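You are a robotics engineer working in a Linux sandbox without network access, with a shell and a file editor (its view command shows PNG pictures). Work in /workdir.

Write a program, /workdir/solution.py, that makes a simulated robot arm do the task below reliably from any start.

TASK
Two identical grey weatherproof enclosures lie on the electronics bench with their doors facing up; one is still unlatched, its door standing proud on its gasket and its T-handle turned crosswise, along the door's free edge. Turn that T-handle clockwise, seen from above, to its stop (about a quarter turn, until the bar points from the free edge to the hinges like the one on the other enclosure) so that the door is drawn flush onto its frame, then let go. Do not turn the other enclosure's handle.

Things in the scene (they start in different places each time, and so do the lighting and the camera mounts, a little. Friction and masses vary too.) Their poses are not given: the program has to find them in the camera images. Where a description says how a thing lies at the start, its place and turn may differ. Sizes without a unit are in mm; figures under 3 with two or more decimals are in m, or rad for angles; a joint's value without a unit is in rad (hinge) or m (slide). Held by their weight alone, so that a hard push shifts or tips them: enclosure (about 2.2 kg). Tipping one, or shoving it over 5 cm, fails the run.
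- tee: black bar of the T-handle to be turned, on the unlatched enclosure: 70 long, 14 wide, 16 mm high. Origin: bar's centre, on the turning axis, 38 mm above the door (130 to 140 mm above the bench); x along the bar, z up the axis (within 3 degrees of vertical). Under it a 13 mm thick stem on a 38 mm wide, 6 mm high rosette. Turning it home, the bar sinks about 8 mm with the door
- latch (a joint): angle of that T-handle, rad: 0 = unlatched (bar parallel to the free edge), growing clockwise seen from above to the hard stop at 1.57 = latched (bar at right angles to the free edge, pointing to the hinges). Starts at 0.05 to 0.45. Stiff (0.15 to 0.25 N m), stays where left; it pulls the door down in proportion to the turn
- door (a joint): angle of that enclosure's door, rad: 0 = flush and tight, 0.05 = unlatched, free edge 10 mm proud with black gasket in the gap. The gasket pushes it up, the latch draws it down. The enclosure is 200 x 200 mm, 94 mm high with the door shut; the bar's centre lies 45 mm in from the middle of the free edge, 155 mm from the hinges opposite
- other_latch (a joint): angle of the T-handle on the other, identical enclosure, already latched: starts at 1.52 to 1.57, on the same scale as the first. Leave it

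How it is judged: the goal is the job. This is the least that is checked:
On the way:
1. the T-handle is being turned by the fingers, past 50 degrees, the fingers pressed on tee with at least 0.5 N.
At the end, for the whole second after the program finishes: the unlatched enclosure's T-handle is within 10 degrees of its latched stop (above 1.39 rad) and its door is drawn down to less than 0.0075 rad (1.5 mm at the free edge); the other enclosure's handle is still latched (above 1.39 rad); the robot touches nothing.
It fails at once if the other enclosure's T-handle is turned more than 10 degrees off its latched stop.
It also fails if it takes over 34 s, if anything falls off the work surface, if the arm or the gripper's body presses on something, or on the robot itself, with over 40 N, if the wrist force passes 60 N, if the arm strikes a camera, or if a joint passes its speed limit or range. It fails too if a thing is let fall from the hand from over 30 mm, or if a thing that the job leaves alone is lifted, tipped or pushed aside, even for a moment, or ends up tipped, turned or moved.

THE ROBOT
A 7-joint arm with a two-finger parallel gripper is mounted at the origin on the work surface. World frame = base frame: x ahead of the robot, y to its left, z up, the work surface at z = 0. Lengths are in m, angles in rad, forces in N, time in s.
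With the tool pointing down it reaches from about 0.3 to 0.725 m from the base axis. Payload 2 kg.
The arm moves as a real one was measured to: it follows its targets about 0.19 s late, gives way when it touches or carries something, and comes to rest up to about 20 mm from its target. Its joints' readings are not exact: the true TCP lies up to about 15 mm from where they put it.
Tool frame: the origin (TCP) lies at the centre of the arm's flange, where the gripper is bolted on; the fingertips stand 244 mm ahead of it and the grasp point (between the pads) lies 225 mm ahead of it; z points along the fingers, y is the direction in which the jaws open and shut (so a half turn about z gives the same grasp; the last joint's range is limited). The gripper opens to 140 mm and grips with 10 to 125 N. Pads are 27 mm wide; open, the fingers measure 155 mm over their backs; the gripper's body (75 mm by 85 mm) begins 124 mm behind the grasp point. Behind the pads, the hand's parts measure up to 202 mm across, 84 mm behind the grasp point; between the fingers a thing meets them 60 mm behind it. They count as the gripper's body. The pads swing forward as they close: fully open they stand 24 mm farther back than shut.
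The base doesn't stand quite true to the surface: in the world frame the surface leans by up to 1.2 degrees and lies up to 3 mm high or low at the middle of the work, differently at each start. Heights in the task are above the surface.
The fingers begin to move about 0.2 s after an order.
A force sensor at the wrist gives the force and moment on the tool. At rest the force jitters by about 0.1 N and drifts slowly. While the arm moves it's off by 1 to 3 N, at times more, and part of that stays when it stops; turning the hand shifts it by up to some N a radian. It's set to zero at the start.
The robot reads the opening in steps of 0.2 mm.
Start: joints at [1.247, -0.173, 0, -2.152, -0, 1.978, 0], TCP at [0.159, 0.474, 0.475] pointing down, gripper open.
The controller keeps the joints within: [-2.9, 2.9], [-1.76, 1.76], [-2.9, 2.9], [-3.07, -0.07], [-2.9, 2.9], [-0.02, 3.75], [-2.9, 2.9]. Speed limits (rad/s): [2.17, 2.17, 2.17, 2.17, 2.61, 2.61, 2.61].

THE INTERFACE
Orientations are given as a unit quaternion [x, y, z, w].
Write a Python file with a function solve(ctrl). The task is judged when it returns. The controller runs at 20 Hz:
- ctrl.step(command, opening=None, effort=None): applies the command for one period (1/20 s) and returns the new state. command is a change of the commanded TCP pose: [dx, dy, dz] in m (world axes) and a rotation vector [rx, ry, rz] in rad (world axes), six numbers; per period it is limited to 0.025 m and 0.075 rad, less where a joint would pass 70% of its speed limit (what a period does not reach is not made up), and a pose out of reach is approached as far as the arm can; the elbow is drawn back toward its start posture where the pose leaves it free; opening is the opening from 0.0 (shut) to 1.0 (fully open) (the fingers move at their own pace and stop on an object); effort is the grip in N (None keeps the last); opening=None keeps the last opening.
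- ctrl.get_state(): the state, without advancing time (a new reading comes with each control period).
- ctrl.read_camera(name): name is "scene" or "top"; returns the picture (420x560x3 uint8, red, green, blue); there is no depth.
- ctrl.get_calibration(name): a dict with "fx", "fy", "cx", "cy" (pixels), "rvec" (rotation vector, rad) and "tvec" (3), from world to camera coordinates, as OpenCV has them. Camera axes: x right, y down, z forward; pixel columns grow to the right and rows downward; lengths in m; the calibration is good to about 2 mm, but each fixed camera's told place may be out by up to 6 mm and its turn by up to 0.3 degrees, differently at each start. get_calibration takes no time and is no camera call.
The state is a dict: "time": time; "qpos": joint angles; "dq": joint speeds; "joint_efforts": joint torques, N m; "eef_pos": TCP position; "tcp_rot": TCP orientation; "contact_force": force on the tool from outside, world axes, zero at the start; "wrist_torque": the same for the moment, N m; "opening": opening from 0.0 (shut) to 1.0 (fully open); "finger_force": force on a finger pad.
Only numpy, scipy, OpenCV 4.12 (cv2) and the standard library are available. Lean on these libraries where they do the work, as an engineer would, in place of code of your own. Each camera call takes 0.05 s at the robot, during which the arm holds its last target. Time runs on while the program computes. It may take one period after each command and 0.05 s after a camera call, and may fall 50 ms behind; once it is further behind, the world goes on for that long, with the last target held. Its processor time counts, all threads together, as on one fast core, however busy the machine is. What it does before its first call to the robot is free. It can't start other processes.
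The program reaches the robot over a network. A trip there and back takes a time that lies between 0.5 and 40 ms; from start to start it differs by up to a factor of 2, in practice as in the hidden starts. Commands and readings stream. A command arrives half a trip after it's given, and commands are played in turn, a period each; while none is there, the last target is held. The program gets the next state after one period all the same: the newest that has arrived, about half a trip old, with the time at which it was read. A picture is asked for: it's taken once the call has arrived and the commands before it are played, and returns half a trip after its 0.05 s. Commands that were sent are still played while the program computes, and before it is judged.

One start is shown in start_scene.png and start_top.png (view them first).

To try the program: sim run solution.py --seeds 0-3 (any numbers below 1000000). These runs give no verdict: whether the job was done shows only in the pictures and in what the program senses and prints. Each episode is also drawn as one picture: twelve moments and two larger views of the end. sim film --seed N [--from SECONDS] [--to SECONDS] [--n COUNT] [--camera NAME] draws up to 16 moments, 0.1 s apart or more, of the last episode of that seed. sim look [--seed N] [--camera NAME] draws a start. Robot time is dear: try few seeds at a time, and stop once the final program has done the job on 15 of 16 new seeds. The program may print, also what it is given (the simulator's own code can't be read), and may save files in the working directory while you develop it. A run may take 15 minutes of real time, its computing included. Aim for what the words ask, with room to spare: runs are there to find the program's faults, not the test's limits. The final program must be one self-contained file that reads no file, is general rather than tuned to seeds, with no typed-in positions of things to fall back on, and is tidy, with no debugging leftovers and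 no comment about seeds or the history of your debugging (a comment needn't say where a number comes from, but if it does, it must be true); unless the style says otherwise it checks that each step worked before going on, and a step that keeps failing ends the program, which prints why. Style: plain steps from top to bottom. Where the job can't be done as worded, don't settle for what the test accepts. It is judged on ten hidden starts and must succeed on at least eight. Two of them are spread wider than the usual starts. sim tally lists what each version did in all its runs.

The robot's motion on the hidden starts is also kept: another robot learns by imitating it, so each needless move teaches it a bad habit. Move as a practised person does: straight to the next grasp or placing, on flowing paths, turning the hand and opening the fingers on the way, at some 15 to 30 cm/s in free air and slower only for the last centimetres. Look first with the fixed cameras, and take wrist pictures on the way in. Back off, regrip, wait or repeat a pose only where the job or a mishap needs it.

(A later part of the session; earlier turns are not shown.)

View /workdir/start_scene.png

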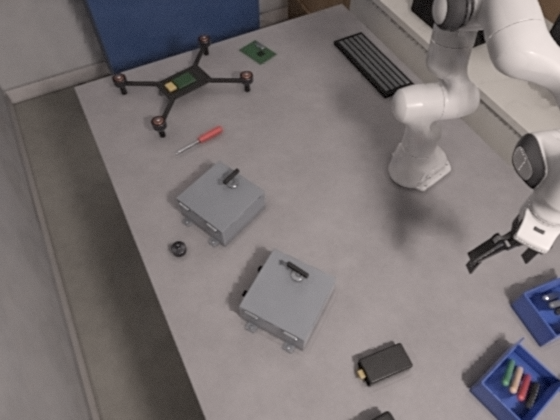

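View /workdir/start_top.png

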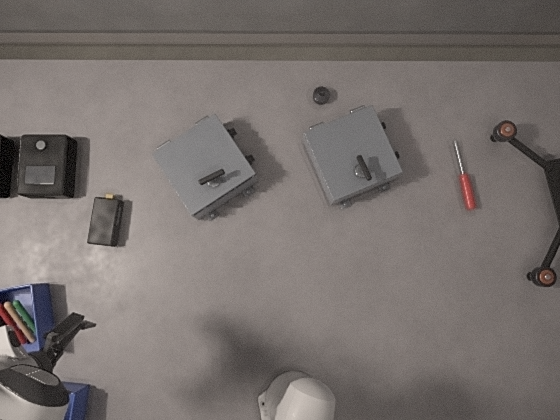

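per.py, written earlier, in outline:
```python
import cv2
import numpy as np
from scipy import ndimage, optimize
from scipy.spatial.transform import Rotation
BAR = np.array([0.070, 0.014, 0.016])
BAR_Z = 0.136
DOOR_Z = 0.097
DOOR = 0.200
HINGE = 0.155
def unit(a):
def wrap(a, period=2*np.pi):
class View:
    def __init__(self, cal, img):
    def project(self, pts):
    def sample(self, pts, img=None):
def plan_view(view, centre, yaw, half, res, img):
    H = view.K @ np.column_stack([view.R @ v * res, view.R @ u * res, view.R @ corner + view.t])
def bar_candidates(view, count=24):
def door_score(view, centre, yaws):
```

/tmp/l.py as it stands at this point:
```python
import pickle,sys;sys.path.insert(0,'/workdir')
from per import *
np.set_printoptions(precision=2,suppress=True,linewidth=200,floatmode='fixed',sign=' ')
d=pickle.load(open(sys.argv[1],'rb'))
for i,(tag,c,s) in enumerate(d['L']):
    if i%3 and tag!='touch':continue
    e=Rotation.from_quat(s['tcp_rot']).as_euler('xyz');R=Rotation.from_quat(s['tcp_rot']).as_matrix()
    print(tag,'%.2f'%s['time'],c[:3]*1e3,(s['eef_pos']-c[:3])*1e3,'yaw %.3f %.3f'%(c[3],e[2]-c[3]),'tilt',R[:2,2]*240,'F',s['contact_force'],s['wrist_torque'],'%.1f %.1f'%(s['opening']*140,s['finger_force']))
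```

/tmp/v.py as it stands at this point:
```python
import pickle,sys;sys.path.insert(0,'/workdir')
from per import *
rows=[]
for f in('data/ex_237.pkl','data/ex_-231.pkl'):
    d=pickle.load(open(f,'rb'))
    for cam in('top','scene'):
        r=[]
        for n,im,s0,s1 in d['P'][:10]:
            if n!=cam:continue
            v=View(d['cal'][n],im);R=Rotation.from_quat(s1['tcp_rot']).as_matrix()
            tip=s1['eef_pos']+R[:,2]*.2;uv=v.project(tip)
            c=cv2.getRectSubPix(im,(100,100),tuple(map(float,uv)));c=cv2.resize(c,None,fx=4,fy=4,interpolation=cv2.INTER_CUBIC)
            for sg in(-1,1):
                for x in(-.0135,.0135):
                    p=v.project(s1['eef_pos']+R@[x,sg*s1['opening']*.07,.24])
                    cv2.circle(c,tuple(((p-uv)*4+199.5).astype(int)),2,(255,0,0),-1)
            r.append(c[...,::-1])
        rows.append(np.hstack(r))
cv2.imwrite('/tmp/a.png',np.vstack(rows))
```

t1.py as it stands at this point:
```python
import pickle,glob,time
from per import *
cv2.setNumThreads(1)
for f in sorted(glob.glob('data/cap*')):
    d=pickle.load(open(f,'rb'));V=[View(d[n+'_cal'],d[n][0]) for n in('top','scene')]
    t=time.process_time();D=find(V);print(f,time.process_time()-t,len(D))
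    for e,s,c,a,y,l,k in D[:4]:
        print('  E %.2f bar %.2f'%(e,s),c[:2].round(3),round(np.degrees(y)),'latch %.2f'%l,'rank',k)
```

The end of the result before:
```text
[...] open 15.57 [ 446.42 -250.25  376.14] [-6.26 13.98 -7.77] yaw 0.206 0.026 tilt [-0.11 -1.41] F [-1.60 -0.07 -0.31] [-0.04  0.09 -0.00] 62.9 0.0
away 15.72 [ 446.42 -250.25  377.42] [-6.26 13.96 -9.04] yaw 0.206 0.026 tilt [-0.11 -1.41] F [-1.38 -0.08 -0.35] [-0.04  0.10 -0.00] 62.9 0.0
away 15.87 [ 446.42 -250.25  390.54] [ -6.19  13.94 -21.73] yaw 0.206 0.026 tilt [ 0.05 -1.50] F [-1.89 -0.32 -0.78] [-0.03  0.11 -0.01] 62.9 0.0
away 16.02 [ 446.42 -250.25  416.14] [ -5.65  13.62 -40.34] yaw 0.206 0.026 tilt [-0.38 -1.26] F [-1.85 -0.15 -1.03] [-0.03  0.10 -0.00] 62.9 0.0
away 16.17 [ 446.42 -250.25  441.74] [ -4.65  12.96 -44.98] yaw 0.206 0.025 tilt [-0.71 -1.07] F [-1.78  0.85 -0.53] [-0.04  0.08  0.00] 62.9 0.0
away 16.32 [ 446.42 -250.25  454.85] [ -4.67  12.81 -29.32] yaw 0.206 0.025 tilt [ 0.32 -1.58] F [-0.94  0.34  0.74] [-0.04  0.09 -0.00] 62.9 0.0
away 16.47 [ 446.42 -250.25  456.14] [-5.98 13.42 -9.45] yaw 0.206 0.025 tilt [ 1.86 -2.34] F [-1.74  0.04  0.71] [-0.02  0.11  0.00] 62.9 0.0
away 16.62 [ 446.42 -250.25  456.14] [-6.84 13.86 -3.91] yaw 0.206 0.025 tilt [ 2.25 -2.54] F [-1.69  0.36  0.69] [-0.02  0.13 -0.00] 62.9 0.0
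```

```bash
cd /workdir; cat >> per.py <<'E'

def box(centre, axes, size):
    signs = np.array([[x, y, z] for x in (-.5, .5) for y in (-.5, .5) for z in (-.5, .5)])
    return centre + (signs * size) @ axes.T

def yaw_axes(yaw):
    return Rotation.from_euler("z", yaw).as_matrix()

ZOOM = 4
def match_outline(view, img, boxes, reach, ignore=()):
    px = view.project(np.concatenate(boxes))
    lo = np.floor(px.min(0)) - 4
    w, h = ((np.ceil(px.max(0)) + 4 - lo) * ZOOM).astype(int)
    def draw(shapes):
        m = np.zeros((h, w), np.uint8)
        for b in shapes:
            p = ((view.project(b) - lo) * ZOOM * 16).round().astype(np.int32)
            cv2.fillConvexPoly(m, cv2.convexHull(p), 1, cv2.LINE_8, 4)
        return m
    inside = draw(boxes)
    rim = cv2.dilate(inside, cv2.getStructuringElement(cv2.MORPH_ELLIPSE, (4 * ZOOM + 1,) * 2)) & ~inside & ~draw(ignore) & 1
    deep = cv2.erode(inside, cv2.getStructuringElement(cv2.MORPH_ELLIPSE, (4 * ZOOM + 1,) * 2))
    inside = inside - deep
    kernel = (rim / rim.sum() - inside / inside.sum()).astype(np.float32)
    M = np.array([[1 / ZOOM, 0, lo[0] - reach], [0, 1 / ZOOM, lo[1] - reach]])
    patch = cv2.warpAffine(img, M, (w + 2 * reach * ZOOM, h + 2 * reach * ZOOM), flags=cv2.INTER_CUBIC | cv2.WARP_INVERSE_MAP, borderMode=cv2.BORDER_REPLICATE)
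    _, contrast, _, at = cv2.minMaxLoc(cv2.matchTemplate(patch, kernel, cv2.TM_CCORR))
    return contrast, np.array(at) / ZOOM - reach

def pads(pos, R, gap, near, far, thick=0.0075, wide=0.027):
    return [box(pos + R @ [0, s * (gap + thick) / 2, (near + far) / 2], R, [wide, thick, far - near]) for s in (-1, 1)]
E
cat > /tmp/v.py <<'E'
import pickle,sys,glob,time;sys.path.insert(0,'/workdir')
from per import *
def show(v,im,boxes,sh,n=60,z=5):
    uv=v.project(np.concatenate(boxes)).mean(0)+sh
    c=cv2.getRectSubPix(im,(n,n),tuple(map(float,uv)));c=cv2.resize(c,None,fx=z,fy=z,interpolation=cv2.INTER_CUBIC)
    c=cv2.convertScaleAbs(c,alpha=1.5)
    for b in boxes:
        p=((v.project(b)+sh-uv)*z+(n*z-1)/2).round().astype(np.int32)
        cv2.polylines(c,[cv2.convexHull(p)],True,(255,0,0),1)
    return c[...,::-1]
if __name__=='__main__':
  rows=[]
  for f in('data/ex_237.pkl','data/ex_-231.pkl'):
    d=pickle.load(open(f,'rb'));r=[]
    P=[p for p in d['P'] if p[0]=='scene'];bg=View(d['cal']['scene'],P[0][1])
    for n,im,s0,s1 in P[1:4]+P[-1:]:
        v=View(d['cal'][n],im);R=Rotation.from_quat(s1['tcp_rot']).as_matrix()
        B=pads(s1['eef_pos'],R,s1['opening']*.14,.19,.2405);I=pads(s1['eef_pos'],R,s1['opening']*.14-.012,.14,.195,.04,.04)
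        t=time.process_time()
        c,sh=match_outline(v,v.grey-bg.grey,B,12,I);print(c,sh,time.process_time()-t)
        r.append(show(v,im,B,sh,70,6))
    rows.append(np.hstack(r))
  cv2.imwrite('/tmp/a.png',np.vstack(rows))
  T=[]
  for f in sorted(glob.glob('data/cap*')):
    d=pickle.load(open(f,'rb'));V=[View(d[n+'_cal'],d[n][0]) for n in('top','scene')]
    for e,s,c,a,y,l,k in find(V)[:2]:
        c=c.copy();c[2]=.132+.00775*(1-l/1.57)
        (ct,sh),a=max(((match_outline(V[0],V[0].grey,[box(c,yaw_axes(x),BAR)],3),x) for x in a+np.radians(np.arange(-8,8.1,1))),key=lambda r:r[0][0])
        B=[box(c,yaw_axes(a),BAR)]
        cs,ss=match_outline(V[1],V[1].grey,B,8)
        print('%.2f %.2f'%(ct,cs),sh,ss,'latch %.2f'%(wrap(y+np.pi/2-a-.8,np.pi)+.8))
        T+=[show(V[0],d['top'][0],B,sh,44),show(V[1],d['scene'][0],B,ss,44)]
  cv2.imwrite('/tmp/b.png',np.vstack([np.hstack(T[i:i+8]) for i in range(0,48,8)]))
E
python3 /tmp/v.py;python3 /tmp/l.py data/ex_237.pkl | grep -E 'close|turn|open'
```

View /tmp/a.png

View /tmp/b.png

```text
0.47529634833335876 [ 5.75 -2.25] 0.004587287999999967
0.4122404158115387 [ 6.   -3.75] 0.002749808999999992
0.32259365916252136 [ 6.  -4.5] 0.0026220990000001
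0.41225332021713257 [ 5. -1.] 0.0027398989999999346
0.6307177543640137 [2.25 3.25] 0.002702909000000142
0.5367795825004578 [1.5 2.5] 0.0023334990000001277
0.5138900876045227 [1.75 4.  ] 0.0024126589999999837
0.48670586943626404 [ -3.5 -12. ] 0.0025237289999999746
0.47 0.36 [-1.25 -1.25] [0.25 3.  ] latch 0.10
0.56 0.26 [-2.25 -0.75] [1.25 2.5 ] latch 1.52
0.56 0.35 [-0.5   0.25] [3.75 1.5 ] latch 1.53
0.53 0.34 [-1.5   0.25] [4.5 0.5] latch 0.29
0.37 0.28 [-0.75  0.5 ] [-3.25  0.5 ] latch 1.58
0.42 0.27 [0.  0.5] [-2.  1.] latch 0.07
0.44 0.25 [-1.   0.5] [ 3.5  -1.75] latch 1.58
0.46 0.34 [-0.75  0.75] [ 4.5  -4.25] latch 0.44
0.41 0.29 [ 0.75 -0.25] [-1.25  0.25] latch 0.44
0.55 0.22 [-2.75 -0.25] [-7.75  0.  ] latch 1.61
0.46 0.26 [ 0.25 -0.25] [-1.5  1. ] latch 0.07
0.40 0.30 [0.   0.25] [-1.25  0.75] latch 1.57
0.44 0.27 [ 0.5 -1.5] [ 1.   -0.25] latch 1.51
0.50 0.32 [ 0.  -0.5] [2.   0.75] latch 0.26
0.52 0.31 [0.25 0.5 ] [-0.5 -1.5] latch 1.55
0.54 0.25 [0.25 0.25] [0.5 0. ] latch 0.28
0.50 0.29 [0.25 0.25] [-0.75 -0.5 ] latch 0.23
0.46 0.33 [1.25 0.25] [-2.25 -0.75] latch 1.54
0.39 0.20 [0.25 1.  ] [1.5  0.75] latch 0.44
0.35 0.21 [-0.5   0.25] [0.25 1.75] latch 1.59
0.50 0.37 [0. 1.] [-0.75  0.5 ] latch 0.30
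0.53 0.44 [0.25 0.25] [-1.25 -1.  ] latch 1.54
0.54 0.32 [ 0.5  -0.25] [ 3.   -0.25] latch 0.23
0.46 0.27 [-0.75  0.  ] [3.25 0.  ] latch 1.55
close 9.97 [ 449.60  232.96  371.38] [ 0.12  1.91 -8.00] yaw 0.785 -0.014 tilt [ 1.60  0.38] F [ 0.80 -0.90 -0.29] [-0.07  0.01 -0.01] 62.9 0.0
close 10.12 [ 449.60  232.96  371.38] [ 0.11  1.91 -8.01] yaw 0.785 -0.014 tilt [ 1.60  0.37] F [ 1.20 -0.86 -0.01] [-0.06  0.02 -0.00] 62.9 0.0
close 10.27 [ 449.60  232.96  371.38] [ 0.11  1.91 -8.01] yaw 0.785 -0.014 tilt [ 1.61  0.35] F [ 1.00 -0.69 -0.22] [-0.07  0.02 -0.00] 30.3 0.0
close 10.42 [ 449.60  232.96  371.38] [ 0.83  0.77 -7.68] yaw 0.785 -0.015 tilt [ 1.63  0.19] F [ 2.56 -1.25 -1.40] [-0.28 -0.46  0.01] 13.9 12.2
close 10.57 [ 449.60  232.96  371.38] [ 0.86  0.72 -7.69] yaw 0.785 -0.015 tilt [ 1.63  0.18] F [ 2.06 -0.29 -1.85] [ 0.16 -0.23  0.01] 13.9 12.1
close 10.72 [ 449.60  232.96  371.38] [ 0.85  0.74 -7.69] yaw 0.785 -0.015 tilt [ 1.64  0.17] F [ 2.39 -0.49 -1.71] [ 0.03 -0.31  0.01] 13.9 12.2
close 10.87 [ 449.60  232.96  371.38] [ 0.84  0.75 -7.69] yaw 0.785 -0.015 tilt [ 1.64  0.16] F [ 2.40 -0.39 -1.80] [ 0.06 -0.29  0.01] 13.9 12.2
close 11.02 [ 449.60  232.96  371.38] [ 0.85  0.74 -7.68] yaw 0.785 -0.015 tilt [ 1.65  0.15] F [ 2.35 -0.45 -1.88] [ 0.05 -0.29  0.01] 13.9 12.2
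close 11.17 [ 449.60  232.96  371.38] [ 0.84  0.76 -7.67] yaw 0.785 -0.015 tilt [ 1.66  0.15] F [ 2.16 -0.42 -1.80] [ 0.05 -0.29  0.01] 13.9 12.2
close 11.32 [ 449.60  232.96  371.38] [ 0.84  0.76 -7.68] yaw 0.785 -0.015 tilt [ 1.66  0.14] F [ 2.19 -0.49 -1.97] [ 0.07 -0.29  0.01] 13.9 12.2
turn 11.57 [ 449.60  232.96  371.38] [ 0.83  0.78 -7.68] yaw 0.785 -0.015 tilt [ 1.67  0.12] F [ 2.24 -0.43 -1.84] [ 0.07 -0.29  0.01] 13.9 12.2
turn 11.72 [ 449.60  232.96  371.38] [ 0.82  0.79 -7.68] yaw 0.783 -0.012 tilt [ 1.67  0.12] F [ 2.23 -0.37 -1.84] [ 0.07 -0.29  0.01] 13.9 12.2
turn 11.88 [ 449.60  232.96  371.38] [ 0.83  0.77 -7.68] yaw 0.771 -0.001 tilt [ 1.67  0.11] F [ 2.17 -0.32 -1.93] [ 0.12 -0.26  0.01] 13.9 12.2
turn 12.03 [ 449.60  232.96  371.38] [ 0.85  0.74 -7.68] yaw 0.748 0.023 tilt [ 1.68  0.10] F [ 1.94  0.10 -2.06] [ 0.25 -0.19  0.01] 13.9 12.2
turn 12.18 [ 449.60  232.96  371.38] [ 0.87  0.69 -7.68] yaw 0.710 0.059 tilt [ 1.67  0.12] F [ 1.78  0.51 -2.07] [ 0.40 -0.10  0.06] 13.9 12.2
turn 12.32 [ 449.60  232.96  371.38] [ 0.86  0.72 -7.68] yaw 0.657 0.091 tilt [ 1.67  0.11] F [ 2.09  1.27 -4.25] [ 0.44 -0.27  0.18] 13.9 12.2
turn 12.47 [ 449.60  232.96  371.38] [ 0.83  0.81 -7.87] yaw 0.590 0.115 tilt [ 1.60  0.05] F [ 2.77  1.13 -4.56] [ 0.48 -0.43  0.19] 13.9 11.9
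turn 12.62 [ 449.60  232.96  371.38] [ 0.78  0.94 -8.17] yaw 0.510 0.134 tilt [ 1.49 -0.03] F [ 3.48  1.24 -5.43] [ 0.56 -0.61  0.20] 13.9 11.6
turn 12.78 [ 449.60  232.96  371.38] [ 0.73  1.08 -8.55] yaw 0.421 0.149 tilt [ 1.34 -0.14] F [ 4.46  1.79 -6.17] [ 0.68 -0.86  0.20] 13.9 11.3
turn 12.93 [ 449.60  232.96  371.38] [ 0.67  1.24 -8.95] yaw 0.325 0.160 tilt [ 1.19 -0.25] F [ 4.33  0.70 -6.17] [ 0.62 -0.78  0.21] 13.9 10.9
turn 13.07 [ 449.60  232.96  371.38] [ 0.61  1.43 -9.38] yaw 0.227 0.166 tilt [ 1.02 -0.37] F [ 4.73  1.17 -6.18] [ 0.65 -0.74  0.21] 13.9 10.6
turn 13.22 [ 449.60  232.96  371.38] [ 0.55  1.59 -9.84] yaw 0.130 0.167 tilt [ 0.84 -0.49] F [ 4.09  0.41 -6.57] [ 0.65 -0.73  0.21] 13.9 10.4
turn 13.38 [ 449.60  232.96  371.38] [  0.47   1.79 -10.30] yaw 0.038 0.162 tilt [ 0.66 -0.62] F [ 4.36  1.03 -7.05] [ 0.70 -0.75  0.21] 13.9 10.3
turn 13.53 [ 449.60  232.96  371.38] [  0.42   1.94 -10.75] yaw -0.045 0.152 tilt [ 0.47 -0.74] F [ 4.24  0.91 -7.21] [ 0.75 -0.81  0.21] 13.9 10.3
turn 13.68 [ 449.60  232.96  371.38] [  0.37   2.09 -11.16] yaw -0.117 0.139 tilt [ 0.32 -0.84] F [ 4.31  0.19 -7.47] [ 0.73 -0.74  0.21] 13.9 10.4
turn 13.82 [ 449.60  232.96  371.38] [  0.33   2.20 -11.51] yaw -0.175 0.121 tilt [ 0.17 -0.93] F [ 3.71 -0.01 -7.68] [ 0.77 -0.70  0.20] 13.9 10.5
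turn 13.97 [ 449.60  232.96  371.38] [  0.30   2.31 -11.81] yaw -0.217 0.102 tilt [ 0.05 -1.00] F [ 3.23  0.01 -7.00] [ 0.79 -0.72  0.20] 13.9 10.6
turn 14.12 [ 449.60  232.96  371.38] [  0.28   2.36 -12.03] yaw -0.246 0.082 tilt [-0.04 -1.06] F [ 3.85  0.01 -7.89] [ 0.81 -0.72  0.19] 13.9 10.7
turn 14.28 [ 449.60  232.96  371.38] [  0.27   2.41 -12.19] yaw -0.260 0.064 tilt [-0.10 -1.10] F [ 3.77 -0.40 -7.99] [ 0.82 -0.73  0.20] 13.9 10.8
turn 14.43 [ 449.60  232.96  371.38] [  0.26   2.43 -12.30] yaw -0.265 0.049 tilt [-0.15 -1.12] F [ 3.79 -0.50 -8.18] [ 0.82 -0.72  0.18] 13.9 10.8
turn 14.57 [ 449.60  232.96  371.38] [  0.26   2.43 -12.34] yaw -0.266 0.040 tilt [-0.16 -1.13] F [ 3.72 -0.55 -7.91] [ 0.84 -0.71  0.19] 13.9 10.8
turn 14.72 [ 449.60  232.96  371.38] [  0.26   2.43 -12.36] yaw -0.266 0.037 tilt [-0.17 -1.13] F [ 3.64 -0.48 -8.16] [ 0.85 -0.70  0.19] 13.9 10.8
turn 14.88 [ 449.60  232.96  371.38] [  0.27   2.43 -12.36] yaw -0.266 0.036 tilt [-0.17 -1.13] F [ 3.76 -0.41 -8.20] [ 0.86 -0.70  0.19] 13.9 10.8
turn 15.03 [ 449.60  232.96  371.38] [  0.26   2.43 -12.37] yaw -0.266 0.036 tilt [-0.17 -1.14] F [ 3.66 -0.50 -8.11] [ 0.85 -0.71  0.19] 13.9 10.8
open 15.28 [ 449.60  232.96  371.38] [  0.26   2.43 -12.37] yaw -0.266 0.036 tilt [-0.18 -1.14] F [ 3.83 -0.37 -8.18] [ 0.86 -0.71  0.19] 13.9 10.8
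open 15.43 [ 449.60  232.96  371.38] [  0.60   1.95 -11.29] yaw -0.266 0.031 tilt [ 0.28 -0.89] F [ 2.01 -2.88 -0.27] [-0.07  0.02 -0.03] 34.0 0.0
open 15.58 [ 449.60  232.96  371.38] [ 1.14  0.65 -9.02] yaw -0.266 0.026 tilt [ 1.23 -0.38] F [ 2.12 -3.24 -0.16] [-0.09  0.02 -0.03] 62.9 0.0
open 15.73 [ 449.60  232.96  371.38] [ 1.23  0.39 -8.21] yaw -0.266 0.025 tilt [ 1.57 -0.20] F [ 2.39 -2.58 -0.13] [-0.06  0.01 -0.02] 62.9 0.0
open 15.88 [ 449.60  232.96  371.38] [ 1.23  0.38 -8.22] yaw -0.266 0.025 tilt [ 1.57 -0.21] F [ 2.42 -2.68 -0.33] [-0.05  0.02 -0.03] 62.9 0.0
```

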